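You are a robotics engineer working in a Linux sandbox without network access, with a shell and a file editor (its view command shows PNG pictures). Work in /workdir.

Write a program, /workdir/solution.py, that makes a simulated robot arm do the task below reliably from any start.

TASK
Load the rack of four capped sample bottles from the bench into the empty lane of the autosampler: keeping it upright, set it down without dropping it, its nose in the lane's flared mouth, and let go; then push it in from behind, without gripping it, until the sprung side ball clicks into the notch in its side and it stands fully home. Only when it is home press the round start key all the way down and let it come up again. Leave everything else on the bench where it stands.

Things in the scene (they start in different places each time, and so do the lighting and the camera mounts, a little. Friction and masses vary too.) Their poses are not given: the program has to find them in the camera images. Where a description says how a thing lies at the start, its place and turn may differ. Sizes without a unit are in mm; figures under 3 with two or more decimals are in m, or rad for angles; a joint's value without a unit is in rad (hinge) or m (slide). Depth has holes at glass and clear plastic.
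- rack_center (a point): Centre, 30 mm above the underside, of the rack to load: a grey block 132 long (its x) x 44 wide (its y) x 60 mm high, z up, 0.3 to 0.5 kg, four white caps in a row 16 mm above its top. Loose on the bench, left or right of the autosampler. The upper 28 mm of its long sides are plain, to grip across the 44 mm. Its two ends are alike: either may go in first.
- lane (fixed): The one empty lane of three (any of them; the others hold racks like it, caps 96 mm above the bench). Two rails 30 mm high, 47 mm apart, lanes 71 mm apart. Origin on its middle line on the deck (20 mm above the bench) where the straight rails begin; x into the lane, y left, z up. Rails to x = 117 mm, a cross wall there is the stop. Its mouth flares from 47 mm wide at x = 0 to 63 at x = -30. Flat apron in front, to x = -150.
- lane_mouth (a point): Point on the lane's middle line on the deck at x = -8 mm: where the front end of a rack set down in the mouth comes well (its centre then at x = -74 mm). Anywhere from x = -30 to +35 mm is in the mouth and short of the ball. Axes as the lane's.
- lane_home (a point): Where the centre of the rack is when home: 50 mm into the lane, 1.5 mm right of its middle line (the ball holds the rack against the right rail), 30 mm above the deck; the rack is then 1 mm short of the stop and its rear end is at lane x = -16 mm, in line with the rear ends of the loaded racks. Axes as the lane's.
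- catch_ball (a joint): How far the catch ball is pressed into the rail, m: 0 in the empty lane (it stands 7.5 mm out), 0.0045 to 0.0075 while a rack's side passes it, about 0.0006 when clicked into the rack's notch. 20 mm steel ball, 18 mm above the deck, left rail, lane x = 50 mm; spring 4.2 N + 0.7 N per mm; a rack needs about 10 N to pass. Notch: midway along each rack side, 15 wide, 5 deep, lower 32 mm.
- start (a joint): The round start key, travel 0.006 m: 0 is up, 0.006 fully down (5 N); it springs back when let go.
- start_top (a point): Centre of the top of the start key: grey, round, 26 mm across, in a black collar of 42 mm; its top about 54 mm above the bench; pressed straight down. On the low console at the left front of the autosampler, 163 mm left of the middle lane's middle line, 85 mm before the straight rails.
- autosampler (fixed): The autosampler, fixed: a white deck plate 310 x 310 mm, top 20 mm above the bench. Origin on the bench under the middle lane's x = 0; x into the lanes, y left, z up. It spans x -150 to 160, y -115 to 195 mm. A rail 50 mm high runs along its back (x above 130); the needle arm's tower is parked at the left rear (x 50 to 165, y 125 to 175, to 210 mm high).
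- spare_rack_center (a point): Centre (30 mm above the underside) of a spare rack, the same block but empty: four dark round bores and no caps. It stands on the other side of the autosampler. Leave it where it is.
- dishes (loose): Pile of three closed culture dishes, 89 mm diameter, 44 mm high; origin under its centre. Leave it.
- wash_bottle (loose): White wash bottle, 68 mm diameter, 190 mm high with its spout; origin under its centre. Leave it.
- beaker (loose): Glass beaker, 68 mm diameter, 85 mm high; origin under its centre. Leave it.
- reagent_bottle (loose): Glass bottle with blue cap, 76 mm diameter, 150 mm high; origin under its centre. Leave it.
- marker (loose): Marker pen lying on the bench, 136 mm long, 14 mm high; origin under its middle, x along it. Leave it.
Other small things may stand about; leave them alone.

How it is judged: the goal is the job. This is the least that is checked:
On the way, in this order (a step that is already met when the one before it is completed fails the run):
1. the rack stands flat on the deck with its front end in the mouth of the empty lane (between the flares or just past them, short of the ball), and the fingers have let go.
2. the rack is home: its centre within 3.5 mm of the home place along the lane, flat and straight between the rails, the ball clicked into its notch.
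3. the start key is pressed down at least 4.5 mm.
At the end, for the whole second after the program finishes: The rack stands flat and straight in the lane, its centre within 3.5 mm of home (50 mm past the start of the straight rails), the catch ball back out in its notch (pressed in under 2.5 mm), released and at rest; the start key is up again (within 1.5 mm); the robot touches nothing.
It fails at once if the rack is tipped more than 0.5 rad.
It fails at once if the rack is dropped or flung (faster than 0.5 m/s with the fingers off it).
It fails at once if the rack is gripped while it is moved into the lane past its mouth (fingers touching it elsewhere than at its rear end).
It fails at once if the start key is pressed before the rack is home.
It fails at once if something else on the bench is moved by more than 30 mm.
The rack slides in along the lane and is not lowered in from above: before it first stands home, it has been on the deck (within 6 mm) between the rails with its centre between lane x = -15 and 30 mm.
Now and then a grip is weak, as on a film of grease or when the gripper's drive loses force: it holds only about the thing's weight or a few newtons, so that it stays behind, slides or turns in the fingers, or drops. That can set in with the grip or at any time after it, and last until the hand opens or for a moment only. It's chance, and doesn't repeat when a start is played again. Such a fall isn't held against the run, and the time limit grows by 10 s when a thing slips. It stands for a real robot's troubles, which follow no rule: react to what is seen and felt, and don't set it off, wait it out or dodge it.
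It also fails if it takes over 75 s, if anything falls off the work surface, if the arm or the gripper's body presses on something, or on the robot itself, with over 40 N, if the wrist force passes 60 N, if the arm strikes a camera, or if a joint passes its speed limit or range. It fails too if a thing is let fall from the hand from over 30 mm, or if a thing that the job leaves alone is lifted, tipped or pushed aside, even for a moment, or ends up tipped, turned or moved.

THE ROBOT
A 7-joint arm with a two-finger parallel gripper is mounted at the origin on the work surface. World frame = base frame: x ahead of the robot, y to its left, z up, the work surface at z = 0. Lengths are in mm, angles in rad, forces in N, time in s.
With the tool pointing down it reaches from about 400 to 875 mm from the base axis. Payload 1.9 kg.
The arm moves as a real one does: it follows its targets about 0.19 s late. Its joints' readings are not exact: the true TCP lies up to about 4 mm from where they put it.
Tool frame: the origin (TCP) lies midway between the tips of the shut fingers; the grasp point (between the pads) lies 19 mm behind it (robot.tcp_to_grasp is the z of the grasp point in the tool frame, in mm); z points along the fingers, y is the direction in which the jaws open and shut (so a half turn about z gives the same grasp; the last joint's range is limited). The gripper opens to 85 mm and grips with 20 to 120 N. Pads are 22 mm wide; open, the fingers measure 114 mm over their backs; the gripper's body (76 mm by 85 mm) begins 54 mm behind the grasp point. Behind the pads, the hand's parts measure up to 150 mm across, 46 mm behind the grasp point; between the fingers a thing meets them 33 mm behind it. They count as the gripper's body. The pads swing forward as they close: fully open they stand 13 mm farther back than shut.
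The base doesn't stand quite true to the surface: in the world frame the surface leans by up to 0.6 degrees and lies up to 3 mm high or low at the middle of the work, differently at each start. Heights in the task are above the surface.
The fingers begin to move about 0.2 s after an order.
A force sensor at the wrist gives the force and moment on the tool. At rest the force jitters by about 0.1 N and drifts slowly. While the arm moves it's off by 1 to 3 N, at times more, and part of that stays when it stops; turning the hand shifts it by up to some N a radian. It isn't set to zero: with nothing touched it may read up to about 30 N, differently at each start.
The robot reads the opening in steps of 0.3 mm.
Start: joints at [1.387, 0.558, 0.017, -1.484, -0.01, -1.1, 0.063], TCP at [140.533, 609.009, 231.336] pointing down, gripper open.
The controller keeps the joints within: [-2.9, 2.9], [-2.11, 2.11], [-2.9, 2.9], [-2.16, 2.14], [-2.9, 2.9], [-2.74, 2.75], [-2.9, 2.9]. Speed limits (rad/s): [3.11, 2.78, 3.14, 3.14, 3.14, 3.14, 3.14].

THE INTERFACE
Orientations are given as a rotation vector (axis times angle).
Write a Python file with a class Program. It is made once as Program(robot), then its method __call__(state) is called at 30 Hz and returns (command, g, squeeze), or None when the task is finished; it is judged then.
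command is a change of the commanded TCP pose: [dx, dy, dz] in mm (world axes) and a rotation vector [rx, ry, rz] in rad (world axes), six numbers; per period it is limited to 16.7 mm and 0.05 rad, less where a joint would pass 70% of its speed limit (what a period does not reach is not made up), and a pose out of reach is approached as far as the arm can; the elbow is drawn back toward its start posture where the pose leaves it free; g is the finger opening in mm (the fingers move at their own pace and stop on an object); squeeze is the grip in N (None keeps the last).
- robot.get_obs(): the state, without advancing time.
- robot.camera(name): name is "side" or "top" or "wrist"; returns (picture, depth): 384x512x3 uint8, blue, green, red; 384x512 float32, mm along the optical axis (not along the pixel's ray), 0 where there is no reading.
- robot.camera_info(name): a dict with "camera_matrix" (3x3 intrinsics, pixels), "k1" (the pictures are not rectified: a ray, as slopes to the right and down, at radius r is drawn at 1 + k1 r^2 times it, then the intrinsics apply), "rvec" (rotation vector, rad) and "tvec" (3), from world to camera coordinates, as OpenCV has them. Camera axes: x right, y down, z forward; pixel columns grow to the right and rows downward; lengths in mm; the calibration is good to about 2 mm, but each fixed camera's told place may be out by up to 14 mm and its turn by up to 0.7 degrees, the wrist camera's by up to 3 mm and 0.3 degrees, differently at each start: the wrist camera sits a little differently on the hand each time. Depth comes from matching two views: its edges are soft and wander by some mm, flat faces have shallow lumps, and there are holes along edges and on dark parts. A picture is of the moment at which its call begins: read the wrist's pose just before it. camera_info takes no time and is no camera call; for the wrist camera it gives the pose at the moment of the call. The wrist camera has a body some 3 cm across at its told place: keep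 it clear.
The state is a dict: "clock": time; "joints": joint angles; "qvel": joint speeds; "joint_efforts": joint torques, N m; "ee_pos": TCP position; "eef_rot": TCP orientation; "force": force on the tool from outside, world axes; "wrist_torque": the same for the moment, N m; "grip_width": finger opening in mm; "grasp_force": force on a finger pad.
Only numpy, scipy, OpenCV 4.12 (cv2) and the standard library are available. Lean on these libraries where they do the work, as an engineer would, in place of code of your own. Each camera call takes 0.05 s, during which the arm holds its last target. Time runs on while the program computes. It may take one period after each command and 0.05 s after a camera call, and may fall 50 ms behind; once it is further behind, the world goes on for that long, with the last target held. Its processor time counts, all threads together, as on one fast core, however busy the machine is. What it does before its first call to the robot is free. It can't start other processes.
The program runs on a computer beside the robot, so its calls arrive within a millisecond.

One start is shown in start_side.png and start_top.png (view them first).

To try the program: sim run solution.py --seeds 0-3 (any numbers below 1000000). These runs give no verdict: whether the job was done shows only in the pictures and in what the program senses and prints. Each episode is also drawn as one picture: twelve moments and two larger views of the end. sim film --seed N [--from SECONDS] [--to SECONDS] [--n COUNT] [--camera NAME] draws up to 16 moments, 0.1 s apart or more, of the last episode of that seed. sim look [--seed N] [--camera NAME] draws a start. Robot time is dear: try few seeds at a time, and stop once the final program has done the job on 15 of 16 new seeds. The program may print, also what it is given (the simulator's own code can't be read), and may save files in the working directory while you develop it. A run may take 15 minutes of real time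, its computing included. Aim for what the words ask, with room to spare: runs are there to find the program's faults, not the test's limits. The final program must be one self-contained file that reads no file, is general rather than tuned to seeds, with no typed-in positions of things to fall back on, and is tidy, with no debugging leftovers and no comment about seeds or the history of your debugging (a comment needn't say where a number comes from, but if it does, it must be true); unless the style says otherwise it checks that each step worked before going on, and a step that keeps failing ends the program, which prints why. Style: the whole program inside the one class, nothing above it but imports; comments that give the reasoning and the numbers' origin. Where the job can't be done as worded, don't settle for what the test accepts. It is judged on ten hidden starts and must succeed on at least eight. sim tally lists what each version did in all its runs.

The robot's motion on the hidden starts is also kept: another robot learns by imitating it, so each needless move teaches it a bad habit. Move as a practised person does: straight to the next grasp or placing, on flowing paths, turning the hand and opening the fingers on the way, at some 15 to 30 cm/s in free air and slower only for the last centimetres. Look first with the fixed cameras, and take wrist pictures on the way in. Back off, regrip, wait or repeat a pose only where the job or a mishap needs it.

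View /workdir/start_side.png

View /workdir/start_top.png

```bash
cd /workdir; ls -la; sim --help; sim run --help; sim look --help; sim film --help; nproc; python3 -c "import matplotlib; print(matplotlib.__version__)"; python3 --version
```

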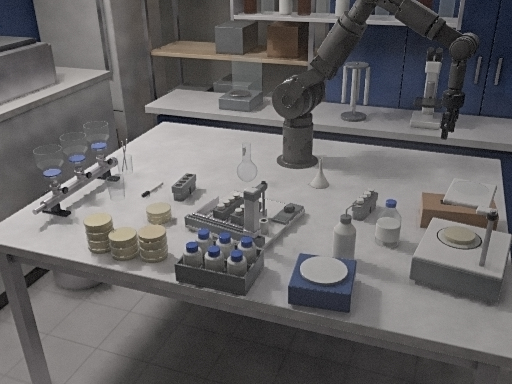

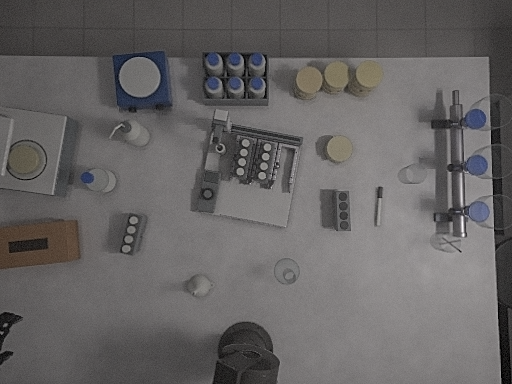

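```text
total 580
drwxr-xr-x  3 agent agent   4096 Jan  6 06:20 .
drwxr-xr-x 23 root  root    4096 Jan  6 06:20 ..
drwxr-xr-x  2 agent agent   4096 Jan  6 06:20 pics
-rw-r--r--  1 agent agent 288976 Jan  1  1970 start_side.png
-rw-r--r--  1 agent agent 287320 Jan  1  1970 start_top.png
usage: sim [-h] {run,look,film,tally} ...

positional arguments:
  {run,look,film,tally}

options:
  -h, --help            show this help message and exit
usage: sim run [-h] [--seeds SEEDS] [--film] program

positional arguments:
  program

options:
  -h, --help     show this help message and exit
  --seeds SEEDS
  --film
usage: sim look [-h] [--seed SEED] [--camera CAMERA]

options:
  -h, --help       show this help message and exit
  --seed SEED
  --camera CAMERA
usage: sim film [-h] [--seed SEED] [--from START] [--to STOP] [--n N]
                [--camera CAMERA]

options:
  -h, --help       show this help message and exit
  --seed SEED
  --from START
  --to STOP
  --n N
  --camera CAMERA
4
Python 3.13.15
Traceback (most recent call last):
  File "<string>", line 1, in <module>
    import matplotlib; print(matplotlib.__version__)
    ^^^^^^^^^^^^^^^^^
ModuleNotFoundError: No module named 'matplotlib'
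```

```bash
cd /workdir; mkdir -p data; cat > cap.py <<'E'
import numpy as np, pickle, time, os
class Program:
    def __init__(s, robot):
        s.r=robot
        print([a for a in dir(robot) if not a.startswith('_')], robot.tcp_to_grasp)
    def __call__(s, st):
        d={'state':st}
        for n in ('top','side','wrist'):
            d[n]=(s.r.camera_info(n),)+tuple(s.r.camera(n))
        d['top2']=s.r.camera('top')
        k=len([f for f in os.listdir('/workdir/data') if f.startswith('cap')])
        pickle.dump(d,open(f'/workdir/data/cap_{time.time():.3f}.pkl','wb'))
        print(st); print({n:d[n][0] for n in ('top','side','wrist')})
        return None
E
time sim run cap.py --seeds 0-5; ls data pics; sim tally
```

```text
seed 0: ran (1.5 s)
  peaks (forces smoothed over 0.04 s; joint_speed as a share of its limit): {'wrist_N': 0.02, 'joint_speed': 0.0}
  printed:
    ['Unreachable', 'camera', 'camera_info', 'get_obs', 'tcp_to_grasp'] -18.700000000000003
    {'clock': 0.0, 'joints': array([ 1.38719861,  0.5588916 ,  0.01739619, -1.4848218 , -0.01020956,
           -1.09960191,  0.06260284]), 'qvel': array([-0.00273369, -0.00124174, -0.0022594 ,  0.00023639,  0.00112751,
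            0.00275823,  0.00041292]), 'joint_efforts': array([-2.66451855e-02, -5.10373024e+01, -2.44558071e+00,  1.96197048e+01,
           -7.05162305e-01, -1.77962799e-02,  7.66487859e-03]), 'ee_pos': array([140.39506306, 608.68880952, 230.39756412]), 'eef_rot': array([ 2.45775240e+00,  1.95519946e+00, -2.04446439e-03]), 'force': array([ 2.35928867,  4.42794381, -7.41000496]), 'wrist_torque': array([ 0.11310793, -0.14669811, -0.05451108]), 'grasp_force': 0.0, 'grip_width': 85.24999999999999}
    {'top': {'camera_matrix': array([[358.45743197,   0.        , 255.31778674],
           [  0.        , 358.45743197, 192.58978818],
           [  0.        ,   0.        ,   1.        ]]), 'k1': 0.030635463815087933, 'rvec': array([ 2.16743516, -2.19621298,  0.0771056 ]), 'tvec': array([ -28.28439975,  548.44575308, 1168.37240379])}, 'side': {'camera_matrix': array([[522.90588038,   0.        , 254.56627553],
           [  0.        , 522.90588038, 198.35655344],
           [  0.        ,   0.        ,   1.        ]]), 'k1': -0.0022047526260011536, 'rvec': array([ 1.23873508,  1.88332072, -1.14138426]), 'tvec': array([ 236.40947893, -145.99023136, 2327.97114239])}, 'wrist': {'camera_matrix': array([[278.8870652 ,   0.        , 253.769978  ],
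           [  0.        , 278.8870652 , 186.88129706],
           [  0.        ,   0.        ,   1.        ]]), 'k1': -0.028393207532384675, 'rvec': array([-2.84119339,  0.3234698 ,  0.0467314 ]), 'tvec': array([3.98616991e-02, 5.63537418e+02, 5.52654070e+02])}}
seed 1: ran (1.5 s)
  peaks (forces smoothed over 0.04 s; joint_speed as a share of its limit): {'wrist_N': 0.1, 'joint_speed': 0.0}
  printed:
    ['Unreachable', 'camera', 'camera_info', 'get_obs', 'tcp_to_grasp'] -18.700000000000003
    {'clock': 0.0, 'joints': array([ 1.38721269,  0.55887092,  0.01739846, -1.48482814, -0.01020642,
           -1.09959781,  0.06259932]), 'qvel': array([-0.00245983, -0.00117755,  0.00307203,  0.00139409,  0.0017668 ,
            0.00217304,  0.00147515]), 'joint_efforts': array([-4.50063358e-01, -7.70199746e+01, -2.53622658e+00,  1.49584127e+01,
           -7.14542906e-01,  9.03313569e-04,  7.53626341e-03]), 'ee_pos': array([140.38429556, 608.69092478, 230.40794433]), 'eef_rot': array([ 2.45774645e+00,  1.95523114e+00, -2.02676676e-03]), 'force': array([ 0.62994075, -4.29729881, -1.91282083]), 'wrist_torque': array([-0.0446945 ,  0.0003087 , -0.04088933]), 'grasp_force': 0.0, 'grip_width': 85.24999999999999}
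    {'top': {'camera_matrix': array([[358.45743197,   0.        , 255.31778674],
           [  0.        , 358.45743197, 192.58978818],
           [  0.        ,   0.        ,   1.        ]]), 'k1': 0.030635463815087933, 'rvec': array([ 2.15801209, -2.20263071,  0.07699849]), 'tvec': array([  -2.50749413,  532.52775911, 1182.29704041])}, 'side': {'camera_matrix': array([[522.90588038,   0.        , 254.56627553],
           [  0.        , 522.90588038, 198.35655344],
           [  0.        ,   0.        ,   1.        ]]), 'k1': -0.0022047526260011536, 'rvec': array([ 1.29528532,  1.85901532, -1.17096223]), 'tvec': array([ 213.32969116, -162.36847916, 2339.0024761 ])}, 'wrist': {'camera_matrix': array([[278.8870652 ,   0.        , 253.769978  ],
           [  0.        , 278.8870652 , 186.88129706],
           [  0.        ,   0.        ,   1.        ]]), 'k1': -0.028393207532384675, 'rvec': array([-2.84193631,  0.32352695,  0.04666696]), 'tvec': array([5.07535184e-02, 5.63751711e+02, 5.52717664e+02])}}
seed 2: ran (1.5 s)
  peaks (forces smoothed over 0.04 s; joint_speed as a share of its limit): {'wrist_N': 0.02, 'joint_speed': 0.0}
  printed:
    ['Unreachable', 'camera', 'camera_info', 'get_obs', 'tcp_to_grasp'] -18.700000000000003
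    {'clock': 0.0, 'joints': array([ 1.38719994,  0.55889529,  0.01739407, -1.48482127, -0.01021159,
           -1.09959521,  0.06260049]), 'qvel': array([ 0.00155303,  0.00091368,  0.0015816 , -0.00172163,  0.00124435,
            0.00039767,  0.000633  ]), 'joint_efforts': array([ 8.51709468e-02, -5.11167878e+01, -2.43072489e+00,  1.48562245e+01,
           -6.98865863e-01, -2.22213196e-02, -1.35163389e-03]), 'ee_pos': array([140.39633186, 608.69065532, 230.39567088]), 'eef_rot': array([ 2.45774984e+00,  1.95520304e+00, -2.03735746e-03]), 'force': array([-0.17735104, -1.57504395, -6.37929448]), 'wrist_torque': array([ 0.04527844,  0.09839215, -0.02759414]), 'grasp_force': 0.0, 'grip_width': 85.24999999999999}
    {'top': {'camera_matrix': array([[358.45743197,   0.        , 255.31778674],
           [  0.        , 358.45743197, 192.58978818],
           [  0.        ,   0.        ,   1.        ]]), 'k1': 0.030635463815087933, 'rvec': array([ 2.19860346, -2.17336199,  0.11053866]), 'tvec': array([ -40.87617745,  549.73482727, 1190.93253248])}, 'side': {'camera_matrix': array([[522.90588038,   0.        , 254.56627553],
           [  0.        , 522.90588038, 198.35655344],
           [  0.        ,   0.        ,   1.        ]]), 'k1': -0.0022047526260011536, 'rvec': array([ 1.2590942 ,  1.92187836, -1.12728576]), 'tvec': array([ 252.00272666, -199.99463037, 2340.76489229])}, 'wrist': {'camera_matrix': array([[278.8870652 ,   0.        , 253.769978  ],
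           [  0.        , 278.8870652 , 186.88129706],
           [  0.        ,   0.        ,   1.        ]]), 'k1': -0.028393207532384675, 'rvec': array([-2.84119163,  0.32347462,  0.04673101]), 'tvec': array([3.87411356e-02, 5.63537782e+02, 5.52653512e+02])}}
seed 3: ran (1.5 s)
  peaks (forces smoothed over 0.04 s; joint_speed as a share of its limit): {'wrist_N': 0.02, 'joint_speed': 0.0}
  printed:
    ['Unreachable', 'camera', 'camera_info', 'get_obs', 'tcp_to_grasp'] -18.700000000000003
    {'clock': 0.0, 'joints': array([ 1.38718524,  0.55889213,  0.01738557, -1.48482234, -0.0102092 ,
           -1.09959815,  0.06260096]), 'qvel': array([ 0.00019282,  0.00152941, -0.00046463, -0.00153714, -0.00082912,
           -0.00178506,  0.00013689]), 'joint_efforts': array([ 5.13589590e-01, -5.09954566e+01, -2.25583763e+00,  1.96218734e+01,
           -6.82957605e-01, -1.13460476e-02,  9.29358798e-03]), 'ee_pos': array([140.40897187, 608.68569602, 230.39768234]), 'eef_rot': array([ 2.45777090e+00,  1.95517270e+00, -2.03589933e-03]), 'force': array([2.11312356, 0.04593461, 0.30365537]), 'wrist_torque': array([-0.00068586, -0.0330405 , -0.02311529]), 'grasp_force': 0.0, 'grip_width': 85.24999999999999}
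    {'top': {'camera_matrix': array([[358.45743197,   0.        , 255.31778674],
           [  0.        , 358.45743197, 192.58978818],
           [  0.        ,   0.        ,   1.        ]]), 'k1': 0.030635463815087933, 'rvec': array([ 2.21283552, -2.16131764,  0.0569893 ]), 'tvec': array([ -27.57803996,  522.67927013, 1199.17773822])}, 'side': {'camera_matrix': array([[522.90588038,   0.        , 254.56627553],
           [  0.        , 522.90588038, 198.35655344],
           [  0.        ,   0.        ,   1.        ]]), 'k1': -0.0022047526260011536, 'rvec': array([ 1.26316484,  1.89063823, -1.16539457]), 'tvec': array([ 232.74744505, -147.64433538, 2315.5364821 ])}, 'wrist': {'camera_matrix': array([[278.8870652 ,   0.        , 253.769978  ],
           [  0.        , 278.8870652 , 186.88129706],
           [  0.        ,   0.        ,   1.        ]]), 'k1': -0.028393207532384675, 'rvec': array([-2.84119022,  0.32350077,  0.0467267 ]), 'tvec': array([3.63507761e-02, 5.63536890e+02, 5.52654393e+02])}}
seed 4: ran (1.5 s)
  peaks (forces smoothed over 0.04 s; joint_speed as a share of its limit): {'wrist_N': 0.02, 'joint_speed': 0.0}
  printed:
    ['Unreachable', 'camera', 'camera_info', 'get_obs', 'tcp_to_grasp'] -18.700000000000003
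    {'clock': 0.0, 'joints': array([ 1.3872105 ,  0.5588835 ,  0.01739608, -1.48482349, -0.01020709,
           -1.09960021,  0.06259707]), 'qvel': array([-0.00082325, -0.00109756, -0.00105342,  0.00043968,  0.00134578,
            0.00030261, -0.00021053]), 'joint_efforts': array([-3.24675534e-01, -5.06520758e+01, -2.49777289e+00,  1.49574847e+01,
           -7.18783831e-01,  1.10049753e-02, -3.35890334e-03]), 'ee_pos': array([140.3872258 , 608.69078213, 230.40191528]), 'eef_rot': array([ 2.45774173e+00,  1.95522398e+00, -2.03709969e-03]), 'force': array([-5.3208178 , -0.49453768, -1.58100581]), 'wrist_torque': array([ 0.01584543,  0.1586744 , -0.04408105]), 'grasp_force': 0.0, 'grip_width': 85.24999999999999}
    {'top': {'camera_matrix': array([[358.45743197,   0.        , 255.31778674],
           [  0.        , 358.45743197, 192.58978818],
           [  0.        ,   0.        ,   1.        ]]), 'k1': 0.030635463815087933, 'rvec': array([ 2.17849296, -2.16283985,  0.07217088]), 'tvec': array([ -13.75775927,  542.61539821, 1178.81690372])}, 'side': {'camera_matrix': array([[522.90588038,   0.        , 254.56627553],
           [  0.        , 522.90588038, 198.35655344],
           [  0.        ,   0.        ,   1.        ]]), 'k1': -0.0022047526260011536, 'rvec': array([ 1.26082664,  1.86571587, -1.15142769]), 'tvec': array([ 235.62044219, -128.8916297 , 2351.0723262 ])}, 'wrist': {'camera_matrix': array([[278.8870652 ,   0.        , 253.769978  ],
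           [  0.        , 278.8870652 , 186.88129706],
           [  0.        ,   0.        ,   1.        ]]), 'k1': -0.028393207532384675, 'rvec': array([-2.84119977,  0.32345556,  0.04673198]), 'tvec': array([4.11712942e-02, 5.63536555e+02, 5.52655574e+02])}}
seed 5: ran (1.5 s)
  peaks (forces smoothed over 0.04 s; joint_speed as a share of its limit): {'wrist_N': 0.21, 'joint_speed': 0.0}
  printed:
    ['Unreachable', 'camera', 'camera_info', 'get_obs', 'tcp_to_grasp'] -18.700000000000003
    {'clock': 0.0, 'joints': array([ 1.38719901,  0.55886159,  0.01739721, -1.48483108, -0.01020641,
           -1.09959979,  0.06259655]), 'qvel': array([-0.00157692, -0.00573771,  0.00056861, -0.00019906,  0.00135169,
           -0.00431427, -0.00164738]), 'joint_efforts': array([-6.86757425e-03, -7.69010592e+01, -2.46437626e+00,  1.95689404e+01,
           -7.08714015e-01, -2.60151009e-02,  1.10599971e-02]), 'ee_pos': array([140.39305525, 608.68732344, 230.41280936]), 'eef_rot': array([ 2.45775996e+00,  1.95521793e+00, -2.02079597e-03]), 'force': array([ 0.96890968, -5.19201105, -1.03123267]), 'wrist_torque': array([-0.30296521, -0.09534156,  0.21745252]), 'grasp_force': 0.0, 'grip_width': 85.24999999999999}
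    {'top': {'camera_matrix': array([[358.45743197,   0.        , 255.31778674],
           [  0.        , 358.45743197, 192.58978818],
           [  0.        ,   0.        ,   1.        ]]), 'k1': 0.030635463815087933, 'rvec': array([ 2.16680877, -2.21323359,  0.0875104 ]), 'tvec': array([ -21.86037385,  531.66353224, 1171.58168249])}, 'side': {'camera_matrix': array([[522.90588038,   0.        , 254.56627553],
           [  0.        , 522.90588038, 198.35655344],
           [  0.        ,   0.        ,   1.        ]]), 'k1': -0.0022047526260011536, 'rvec': array([ 1.2839124 ,  1.88054726, -1.1586412 ]), 'tvec': array([ 231.37383604, -151.48066256, 2318.93579797])}, 'wrist': {'camera_matrix': array([[278.8870652 ,   0.        , 253.769978  ],
           [  0.        , 278.8870652 , 186.88129706],
           [  0.        ,   0.        ,   1.        ]]), 'k1': -0.028393207532384675, 'rvec': array([-2.84201078,  0.323554  ,  0.04665854]), 'tvec': array([4.96304283e-02, 5.63777329e+02, 5.52722470e+02])}}
6 run
data:
cap_1799216469.765.pkl
cap_1799216469.769.pkl
cap_1799216469.777.pkl
cap_1799216469.784.pkl
cap_1799216475.158.pkl
cap_1799216475.168.pkl

pics:
version 1, cap.py: 6 runs, on seeds 0-5; peak wrist force 0 N, highest fall 0 mm, largest shift of a thing to be left alone 0 mm
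The program as it stands hasn't run.

real	0m12.217s
user	0m0.033s
sys	0m0.008s
```

```bash
cd /workdir; cat > v.py <<'E'
import numpy as np, pickle, glob, cv2
from scipy.spatial.transform import Rotation as R
def cloud(info,depth):
    K=info['camera_matrix'];h,w=depth.shape
    u,v=np.meshgrid(np.arange(w),np.arange(h))
    x=(u-K[0,2])/K[0,0];y=(v-K[1,2])/K[1,1]
    xd,yd=x.copy(),y.copy()
    for _ in range(5):
        f=1+info['k1']*(x*x+y*y);x=xd/f;y=yd/f
    P=np.stack([x*depth,y*depth,depth],-1)
    Rm=R.from_rotvec(np.ravel(info['rvec'])).as_matrix()
    return (P-np.ravel(info['tvec']))@Rm
if __name__=='__main__':
    ims=[];zs=[]
    for f in sorted(glob.glob('data/cap*')):
        d=pickle.load(open(f,'rb'))
        info,im,dep=d['top'];P=cloud(info,dep)
        z=np.clip((P[...,2]+10)/130*255,0,255).astype(np.uint8);c=cv2.applyColorMap(z,cv2.COLORMAP_TURBO);c[dep==0]=0
        s=np.s_[60:320,70:430]
        ims.append(cv2.resize(im[s],None,fx=1.8,fy=1.8,interpolation=cv2.INTER_CUBIC));zs.append(cv2.resize(c[s],None,fx=1.8,fy=1.8,interpolation=0))
        Rm=R.from_rotvec(info['rvec']).as_matrix();print(-Rm.T@info['tvec'])
    cv2.imwrite('a.png',np.vstack([np.hstack(ims[:3]),np.hstack(ims[3:])]))
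    cv2.imwrite('b.png',np.vstack([np.hstack(zs[:3]),np.hstack(zs[3:])]))
    info,im,dep=d['wrist'];cv2.imwrite('c.png',im)
    Rc=R.from_rotvec(info['rvec']).as_matrix();Rt=R.from_rotvec(d['state']['eef_rot']).as_matrix()
    print(Rt, Rt.T@(-Rc.T@info['tvec']-d['state']['ee_pos']),Rt.T@Rc.T)
E
python3 v.py
```

View /workdir/a.png

View /workdir/b.png

View /workdir/c.png

```text
[ 447.47500986  -15.10102944 1233.58729467]
[ 450.59077846  -25.58066319 1228.12662034]
[ 459.86203511  -39.17376677 1205.6861739 ]
[ 441.45946987  -18.52098277 1219.09347598]
[ 442.70956503  -30.5290066  1219.55166336]
[ 447.50964372  -20.92405199 1206.25243172]
[[ 2.24840312e-01  9.74395543e-01 -3.98696609e-04]
 [ 9.74394286e-01 -2.24840663e-01 -1.56590664e-03]
 [-1.61545566e-03 -3.64087599e-05 -9.99998694e-01]] [  70.6875982     0.16151977 -143.20597777] [[ 2.27451544e-06 -9.60750061e-01 -2.77415430e-01]
 [ 9.99999925e-01  1.09594714e-04 -3.71351417e-04]
 [ 3.87179162e-04 -2.77415408e-01  9.60749989e-01]]
```

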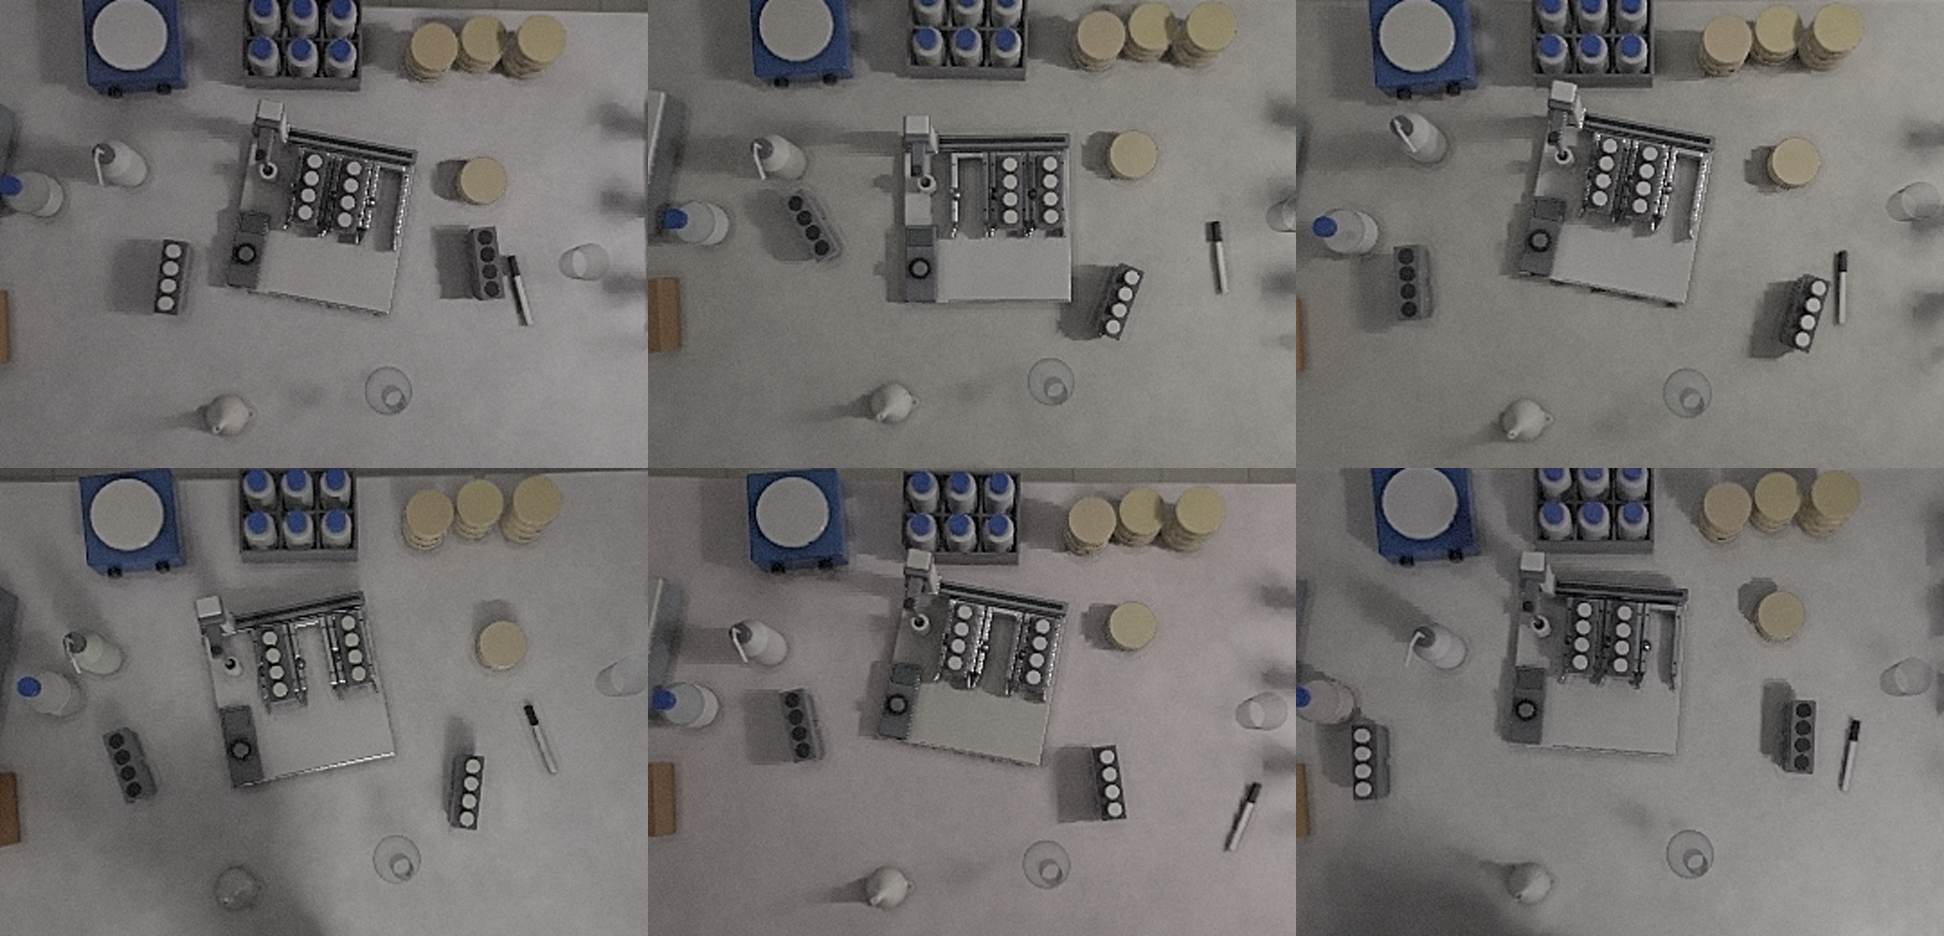

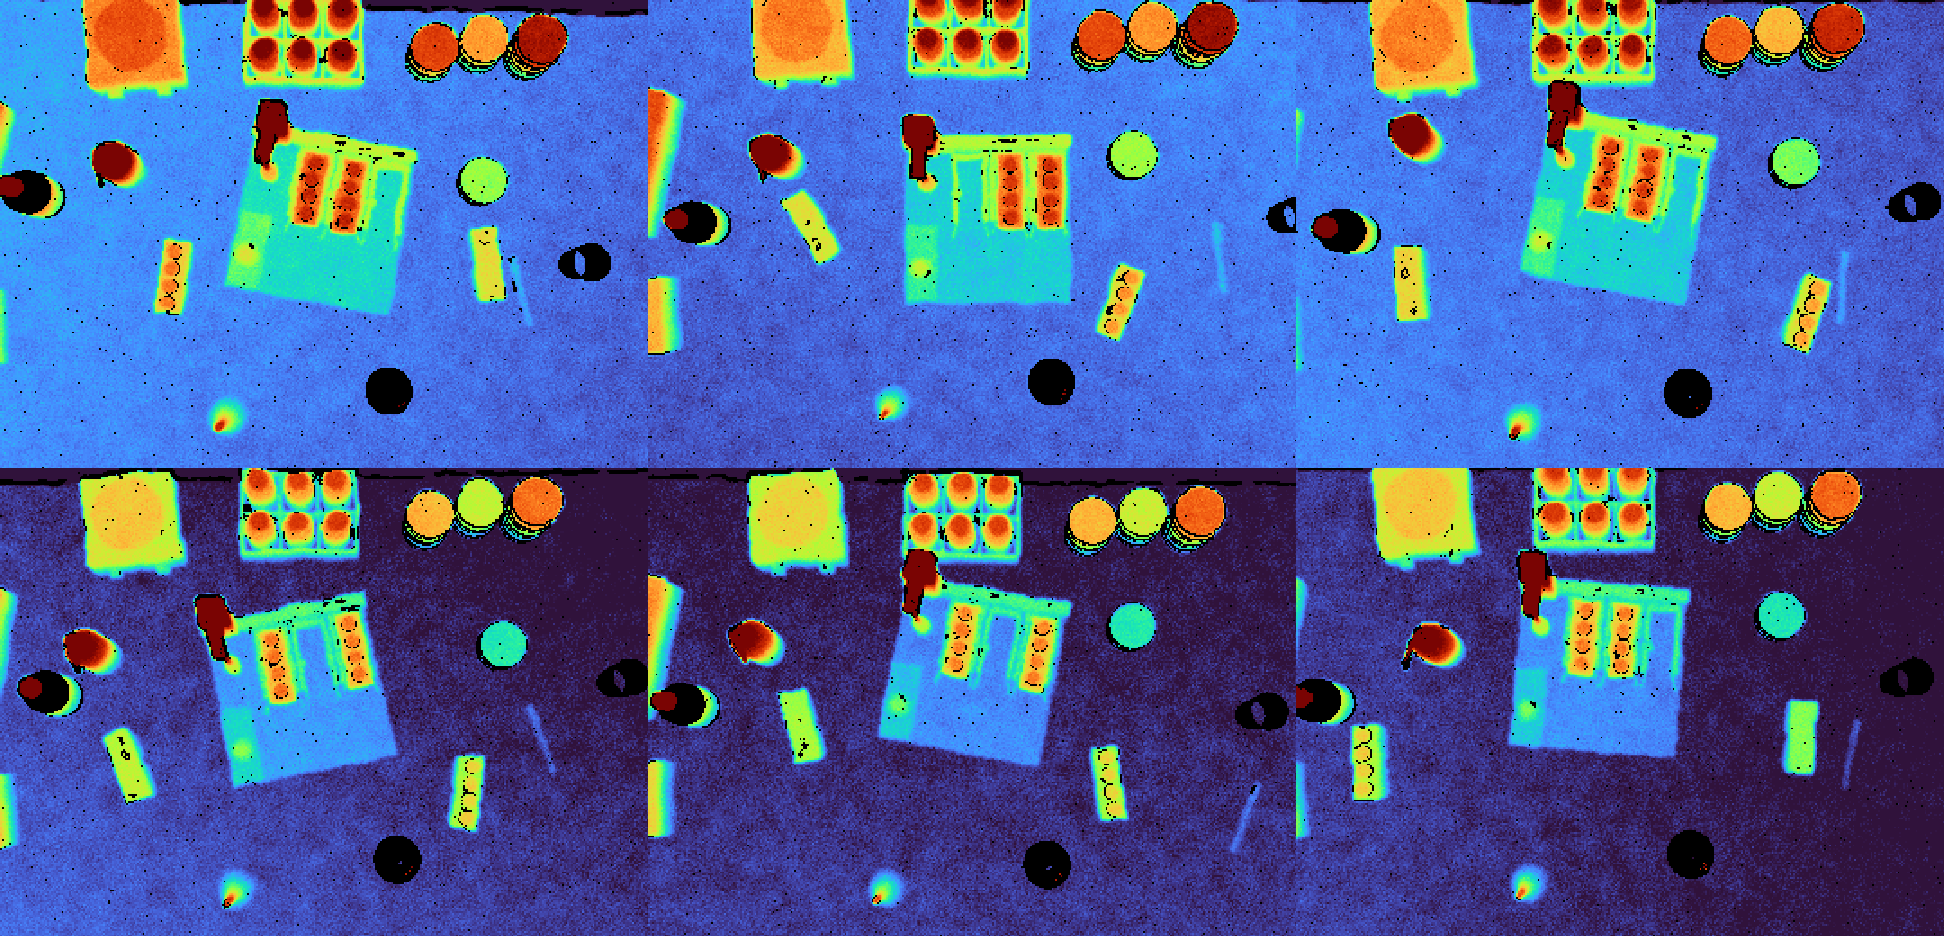

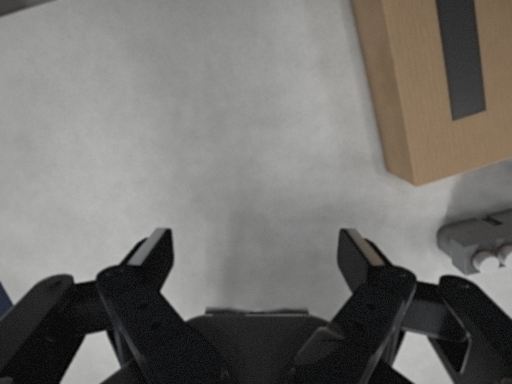

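```bash
cd /workdir; cat > v2.py <<'E'
from v import *
import time
def plane(P,dep):
    q=P[::4,::4][dep[::4,::4]>0]
    q=q[(np.hypot(q[:,0],q[:,1])<900)&(q[:,0]>150)&(abs(q[:,2])<40)]
    A=np.c_[q[:,:2],np.ones(len(q))];c=np.array([0,0,np.median(q[:,2])])
    for t in (15,8,5,4,4):
        m=abs(A@c-q[:,2])<t;c=np.linalg.lstsq(A[m],q[m,2],rcond=None)[0]
    return c,np.std((A@c-q[:,2])[m])
out=[]
for f in sorted(glob.glob('data/cap*')):
    d=pickle.load(open(f,'rb'))
    info,im,dep=d['top'];P=cloud(info,dep)
    c,s=plane(P,dep);print(c,s)
    H=P[...,2]-P[...,0]*c[0]-P[...,1]*c[1]-c[2]
    g=np.log(cv2.cvtColor(im,cv2.COLOR_BGR2GRAY).astype(np.float32)+10)
    D=cv2.GaussianBlur(g,(0,0),2.2)-cv2.GaussianBlur(g,(0,0),4)
    pk=(D==cv2.dilate(D,np.ones((5,5))))&(D>0.04)
    for v,u in zip(*np.nonzero(pk)):
        w=np.s_[v-1:v+2,u-1:u+2];ok=dep[w]>0
        if ok.sum()<3: continue
        h=np.median(H[w][ok])
        if 65<h<105 and P[v,u,0]<850 and abs(P[v,u,1])<550: print('  ',np.median(P[w][ok],0).round(0),round(h,1),D[v,u].round(3))
    out.append(cv2.resize(im[95:245,170:320],None,fx=4,fy=4,interpolation=cv2.INTER_CUBIC))
cv2.imwrite('a.png',np.vstack([np.hstack(out[:3]),np.hstack(out[3:])]))
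E
python3 v2.py
```

View /workdir/a.png

```text
[5.25555566e-03 9.57778857e-03 8.20621017e+00] 1.9467310941127127
   [841. 277.  85.] 69.5 0.062
   [834. 385.  87.] 70.6 0.049
   [832. 373.  87.] 71.0 0.053
   [682.   1. 107.] 95.4 0.358
   [670. -66. 106.] 95.1 0.342
   [650.   7. 106.] 94.1 0.394
   [638. -60. 107.] 95.7 0.36
   [621.  13. 108.] 96.0 0.375
   [609. -54. 107.] 95.7 0.351
   [589.  19. 106.] 94.6 0.338
   [577. -51. 109.] 97.9 0.34
   [521. 251.  89.] 75.6 0.259
   [489. 256.  89.] 75.4 0.286
   [460. 258.  90.] 76.9 0.294
   [429. 260.  89.] 75.6 0.272
   [225. 152.  82.] 71.6 0.088
[ 0.00741008 -0.00488394  3.69042023] 1.9604388236449075
   [847. 303.  88.] 79.4 0.14
   [848.  96.  98.] 88.7 0.178
   [849.   6.  99.] 89.5 0.298
   [849. -62.  99.] 89.0 0.271
   [828. 270.  78.] 69.9 0.048
   [816. 364.  76.] 68.5 0.047
   [654. -62. 103.] 94.0 0.313
   [ 655. -132.  105.] 95.3 0.301
   [623. 635. 109.] 104.1 0.042
   [ 624. -132.  106.] 96.6 0.29
   [619. -63. 102.] 93.3 0.3
   [590. -64. 103.] 94.2 0.314
   [ 592. -133.  105.] 96.3 0.294
   [547. 727.  95.] 91.0 0.079
   [559. -64. 104.] 95.9 0.321
   [ 560. -134.  103.] 94.7 0.29
   [ 457. -281.   83.] 75.0 0.26
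   [ 428. -271.   85.] 76.4 0.303
   [ 400. -259.   83.] 74.7 0.308
   [ 371. -250.   83.] 74.8 0.276
   [ 41. -64.  75.] 70.5 0.079
[-3.02877728e-03  7.65603386e-03  8.94524692e+00] 1.9528368264751328
   [838. 285.  80.] 71.1 0.083
   [834. 379.  76.] 66.9 0.081
   [763.  49. 111.] 103.5 0.21
   [708.  -3. 100.] 93.6 0.329
   [710. 313.  76.] 67.1 0.043
   [693. -71. 101.] 95.0 0.329
   [675.   4. 103.] 96.1 0.352
   [659. -64. 102.] 95.4 0.369
   [644.  10. 104.] 96.8 0.353
   [631. -58. 103.] 96.1 0.353
   [613.  17. 102.] 94.9 0.344
   [600. -51. 101.] 93.8 0.337
   [ 487. -700.   74.] 71.9 0.195
   [ 454. -361.   80.] 75.5 0.27
   [ 426. -350.   82.] 77.2 0.346
   [ 395. -339.   83.] 77.9 0.352
   [ 368. -329.   83.] 77.3 0.304
   [225. 158. 111.] 101.1 0.084
   [ 48. -49.  81.] 72.3 0.08
[-0.01236873  0.00862715  2.26292894] 1.948746065526392
   [922.  61.  77.] 85.9 0.21
   [842.  30.  75.] 82.6 0.259
   [837.  -9.  80.] 88.0 0.202
   [842.  99.  68.] 75.5 0.226
   [837. -35.  77.] 85.6 0.24
   [ 837. -188.   75.] 84.7 0.041
   [843. 387.  76.] 80.5 0.141
   [837. 124.  77.] 83.7 0.198
   [839. 327.  72.] 76.8 0.148
   [831. 352.  75.] 80.2 0.137
   [817. 293.  65.] 70.3 0.064
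   [809. 314.  61.] 66.3 0.052
   [806. 391.  66.] 69.9 0.045
   [679. -41.  90.] 96.5 0.315
   [653.  99.  91.] 95.5 0.33
   [647. -47.  90.] 95.6 0.298
   [620.  93.  90.] 94.7 0.329
   [615. -49.  90.] 95.4 0.291
   [592.  88.  89.] 93.5 0.318
   [585. -58.  91.] 96.8 0.24
   [559.  81.  92.] 96.1 0.288
   [ 439. -672.   94.] 103.0 0.07
   [ 420. -255.   71.] 76.4 0.26
   [ 389. -252.   73.] 77.8 0.282
   [ 357. -247.   69.] 73.6 0.3
   [ 326. -242.   73.] 76.7 0.215
   [204. 174. 100.] 98.3 0.051
[-9.06539794e-03  1.36432326e-03 -1.70127761e+00] 1.9812022646264775
   [847. 110.  79.] 88.7 0.141
   [846.  45.  82.] 91.6 0.173
   [846.  15.  80.] 89.4 0.32
   [845. -50.  77.] 86.1 0.291
   [841. 323.  73.] 81.5 0.163
   [825. 284.  61.] 70.0 0.084
   [817. 379.  64.] 72.7 0.061
   [710.  20.  87.] 95.3 0.295
   [ 684. -118.   87.] 94.6 0.335
   [677.  26.  90.] 97.8 0.279
   [ 652. -111.   87.] 94.4 0.306
   [648.  33.  89.] 96.5 0.307
   [ 623. -105.   88.] 95.0 0.32
   [616.  38.  89.] 96.0 0.306
   [591. -98.  89.] 95.9 0.332
   [ 453. -230.   71.] 76.7 0.282
   [ 421. -236.   71.] 77.4 0.313
   [ 390. -239.   69.] 74.8 0.324
   [ 362. -244.   73.] 77.9 0.278
   [208. 161.  64.] 67.7 0.096
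[-1.41446893e-03  9.31225032e-03 -6.48620322e+00] 1.9836358935763765
   [847. -55.  77.] 85.0 0.214
   [848. 351.  77.] 81.4 0.156
   [845. 340.  75.] 79.0 0.156
   [830. 281.  66.] 71.1 0.041
   [819. 375.  64.] 68.4 0.041
   [736. 104.  97.] 103.1 0.262
   [700.  44.  89.] 96.1 0.392
   [693. -26.  89.] 96.4 0.367
   [668.  47.  88.] 94.7 0.349
   [661. -22.  86.] 93.8 0.333
   [637.  51.  89.] 96.4 0.34
   [632. -18.  89.] 96.4 0.336
   [608.  51.  89.] 95.8 0.31
   [601. -17.  88.] 95.9 0.324
   [594. 706.  94.] 95.1 0.046
   [489. 437.  71.] 74.5 0.308
   [457. 433.  73.] 76.3 0.314
   [426. 432.  70.] 73.5 0.324
   [395. 432.  73.] 75.8 0.27
   [ 60. -21.  83.] 90.2 0.115
   [ 39. -49.  58.] 65.2 0.129
```

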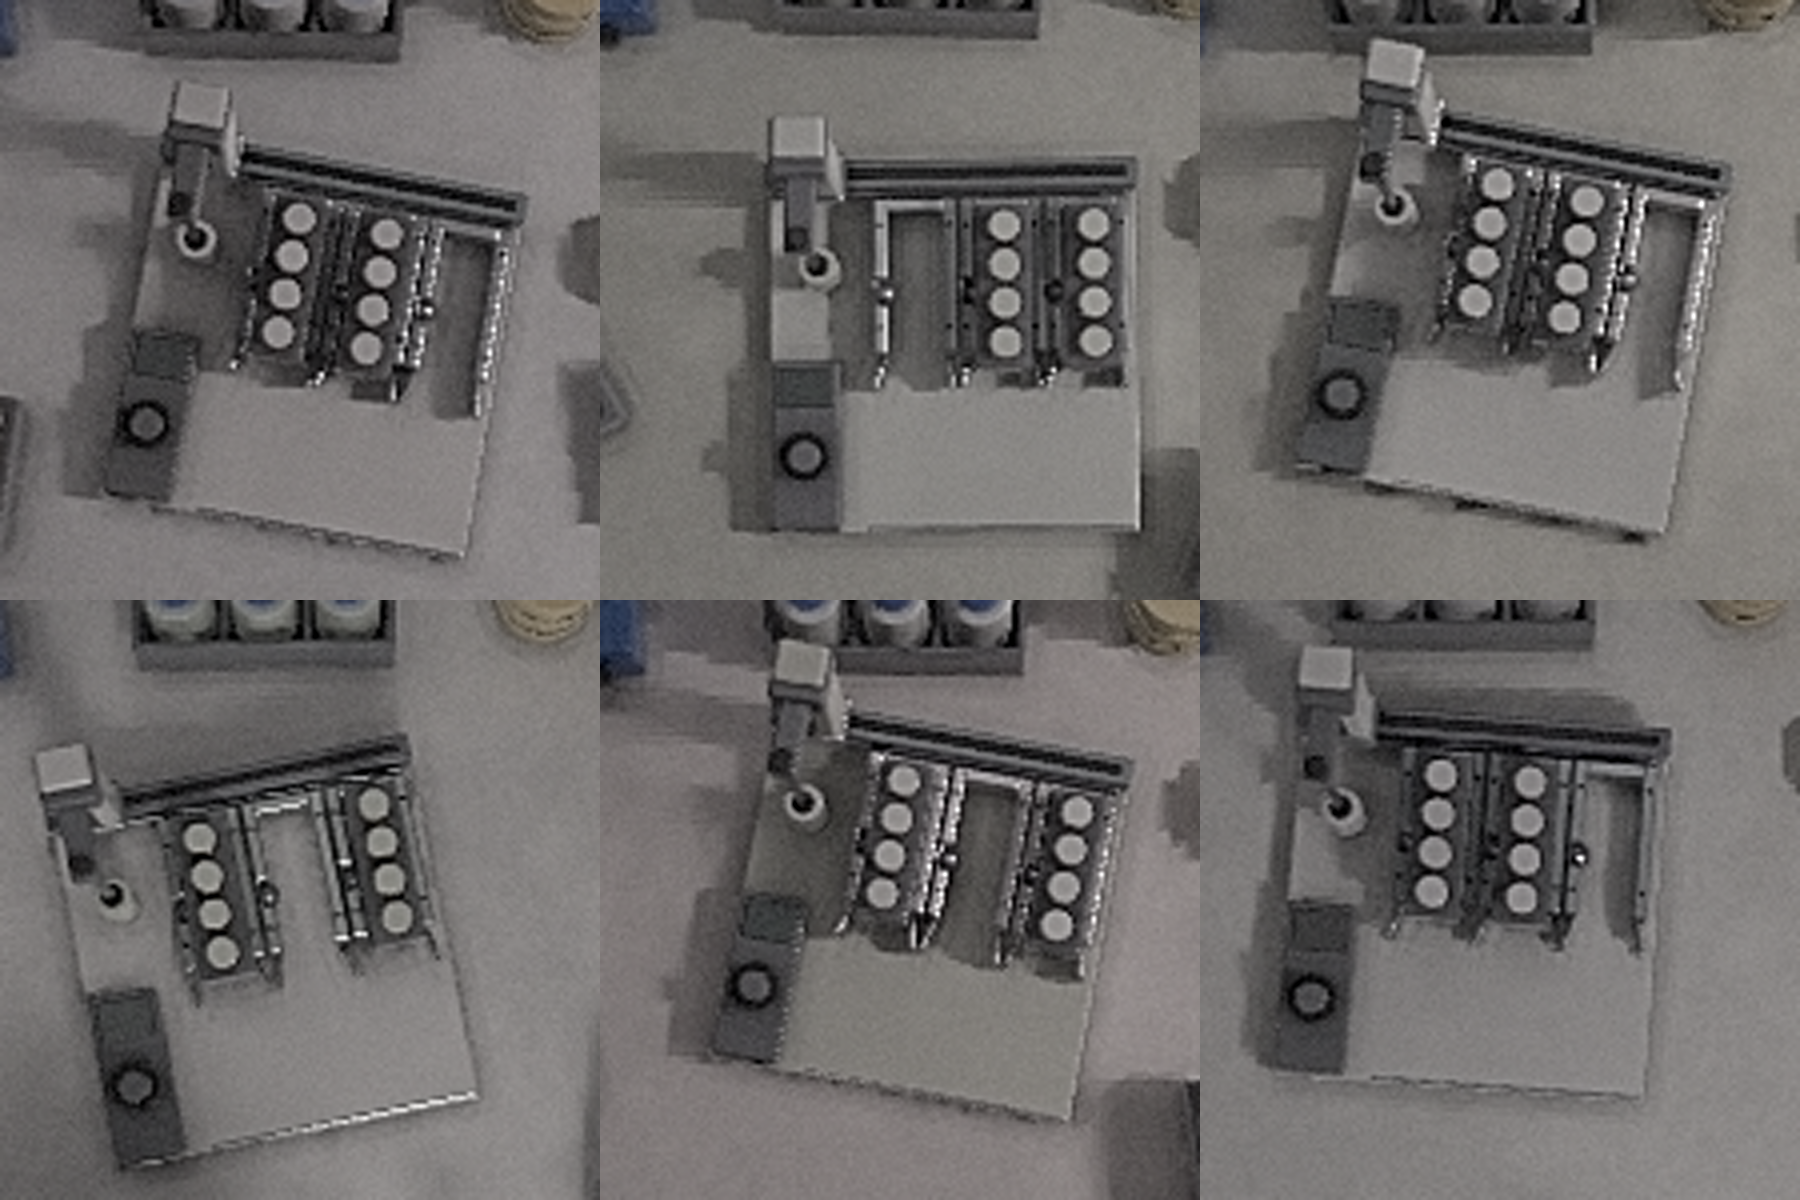

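```bash
cd /workdir; sim look --seed 6 --camera top; ls pics; for s in $(seq 7 29); do sim look --seed $s --camera top >/dev/null; done; ls pics . | head -50
```

```text
picture: /workdir/pics/look_1.png
look_1.png
.:
a.png
b.png
c.png
cap.py
data
pics
start_side.png
start_top.png
v.py
v2.py

pics:
look_1.png
look_10.png
look_11.png
look_12.png
look_13.png
look_14.png
look_15.png
look_16.png
look_17.png
look_18.png
look_19.png
look_2.png
look_20.png
look_21.png
look_22.png
look_23.png
look_24.png
look_3.png
look_4.png
look_5.png
look_6.png
look_7.png
look_8.png
look_9.png
```

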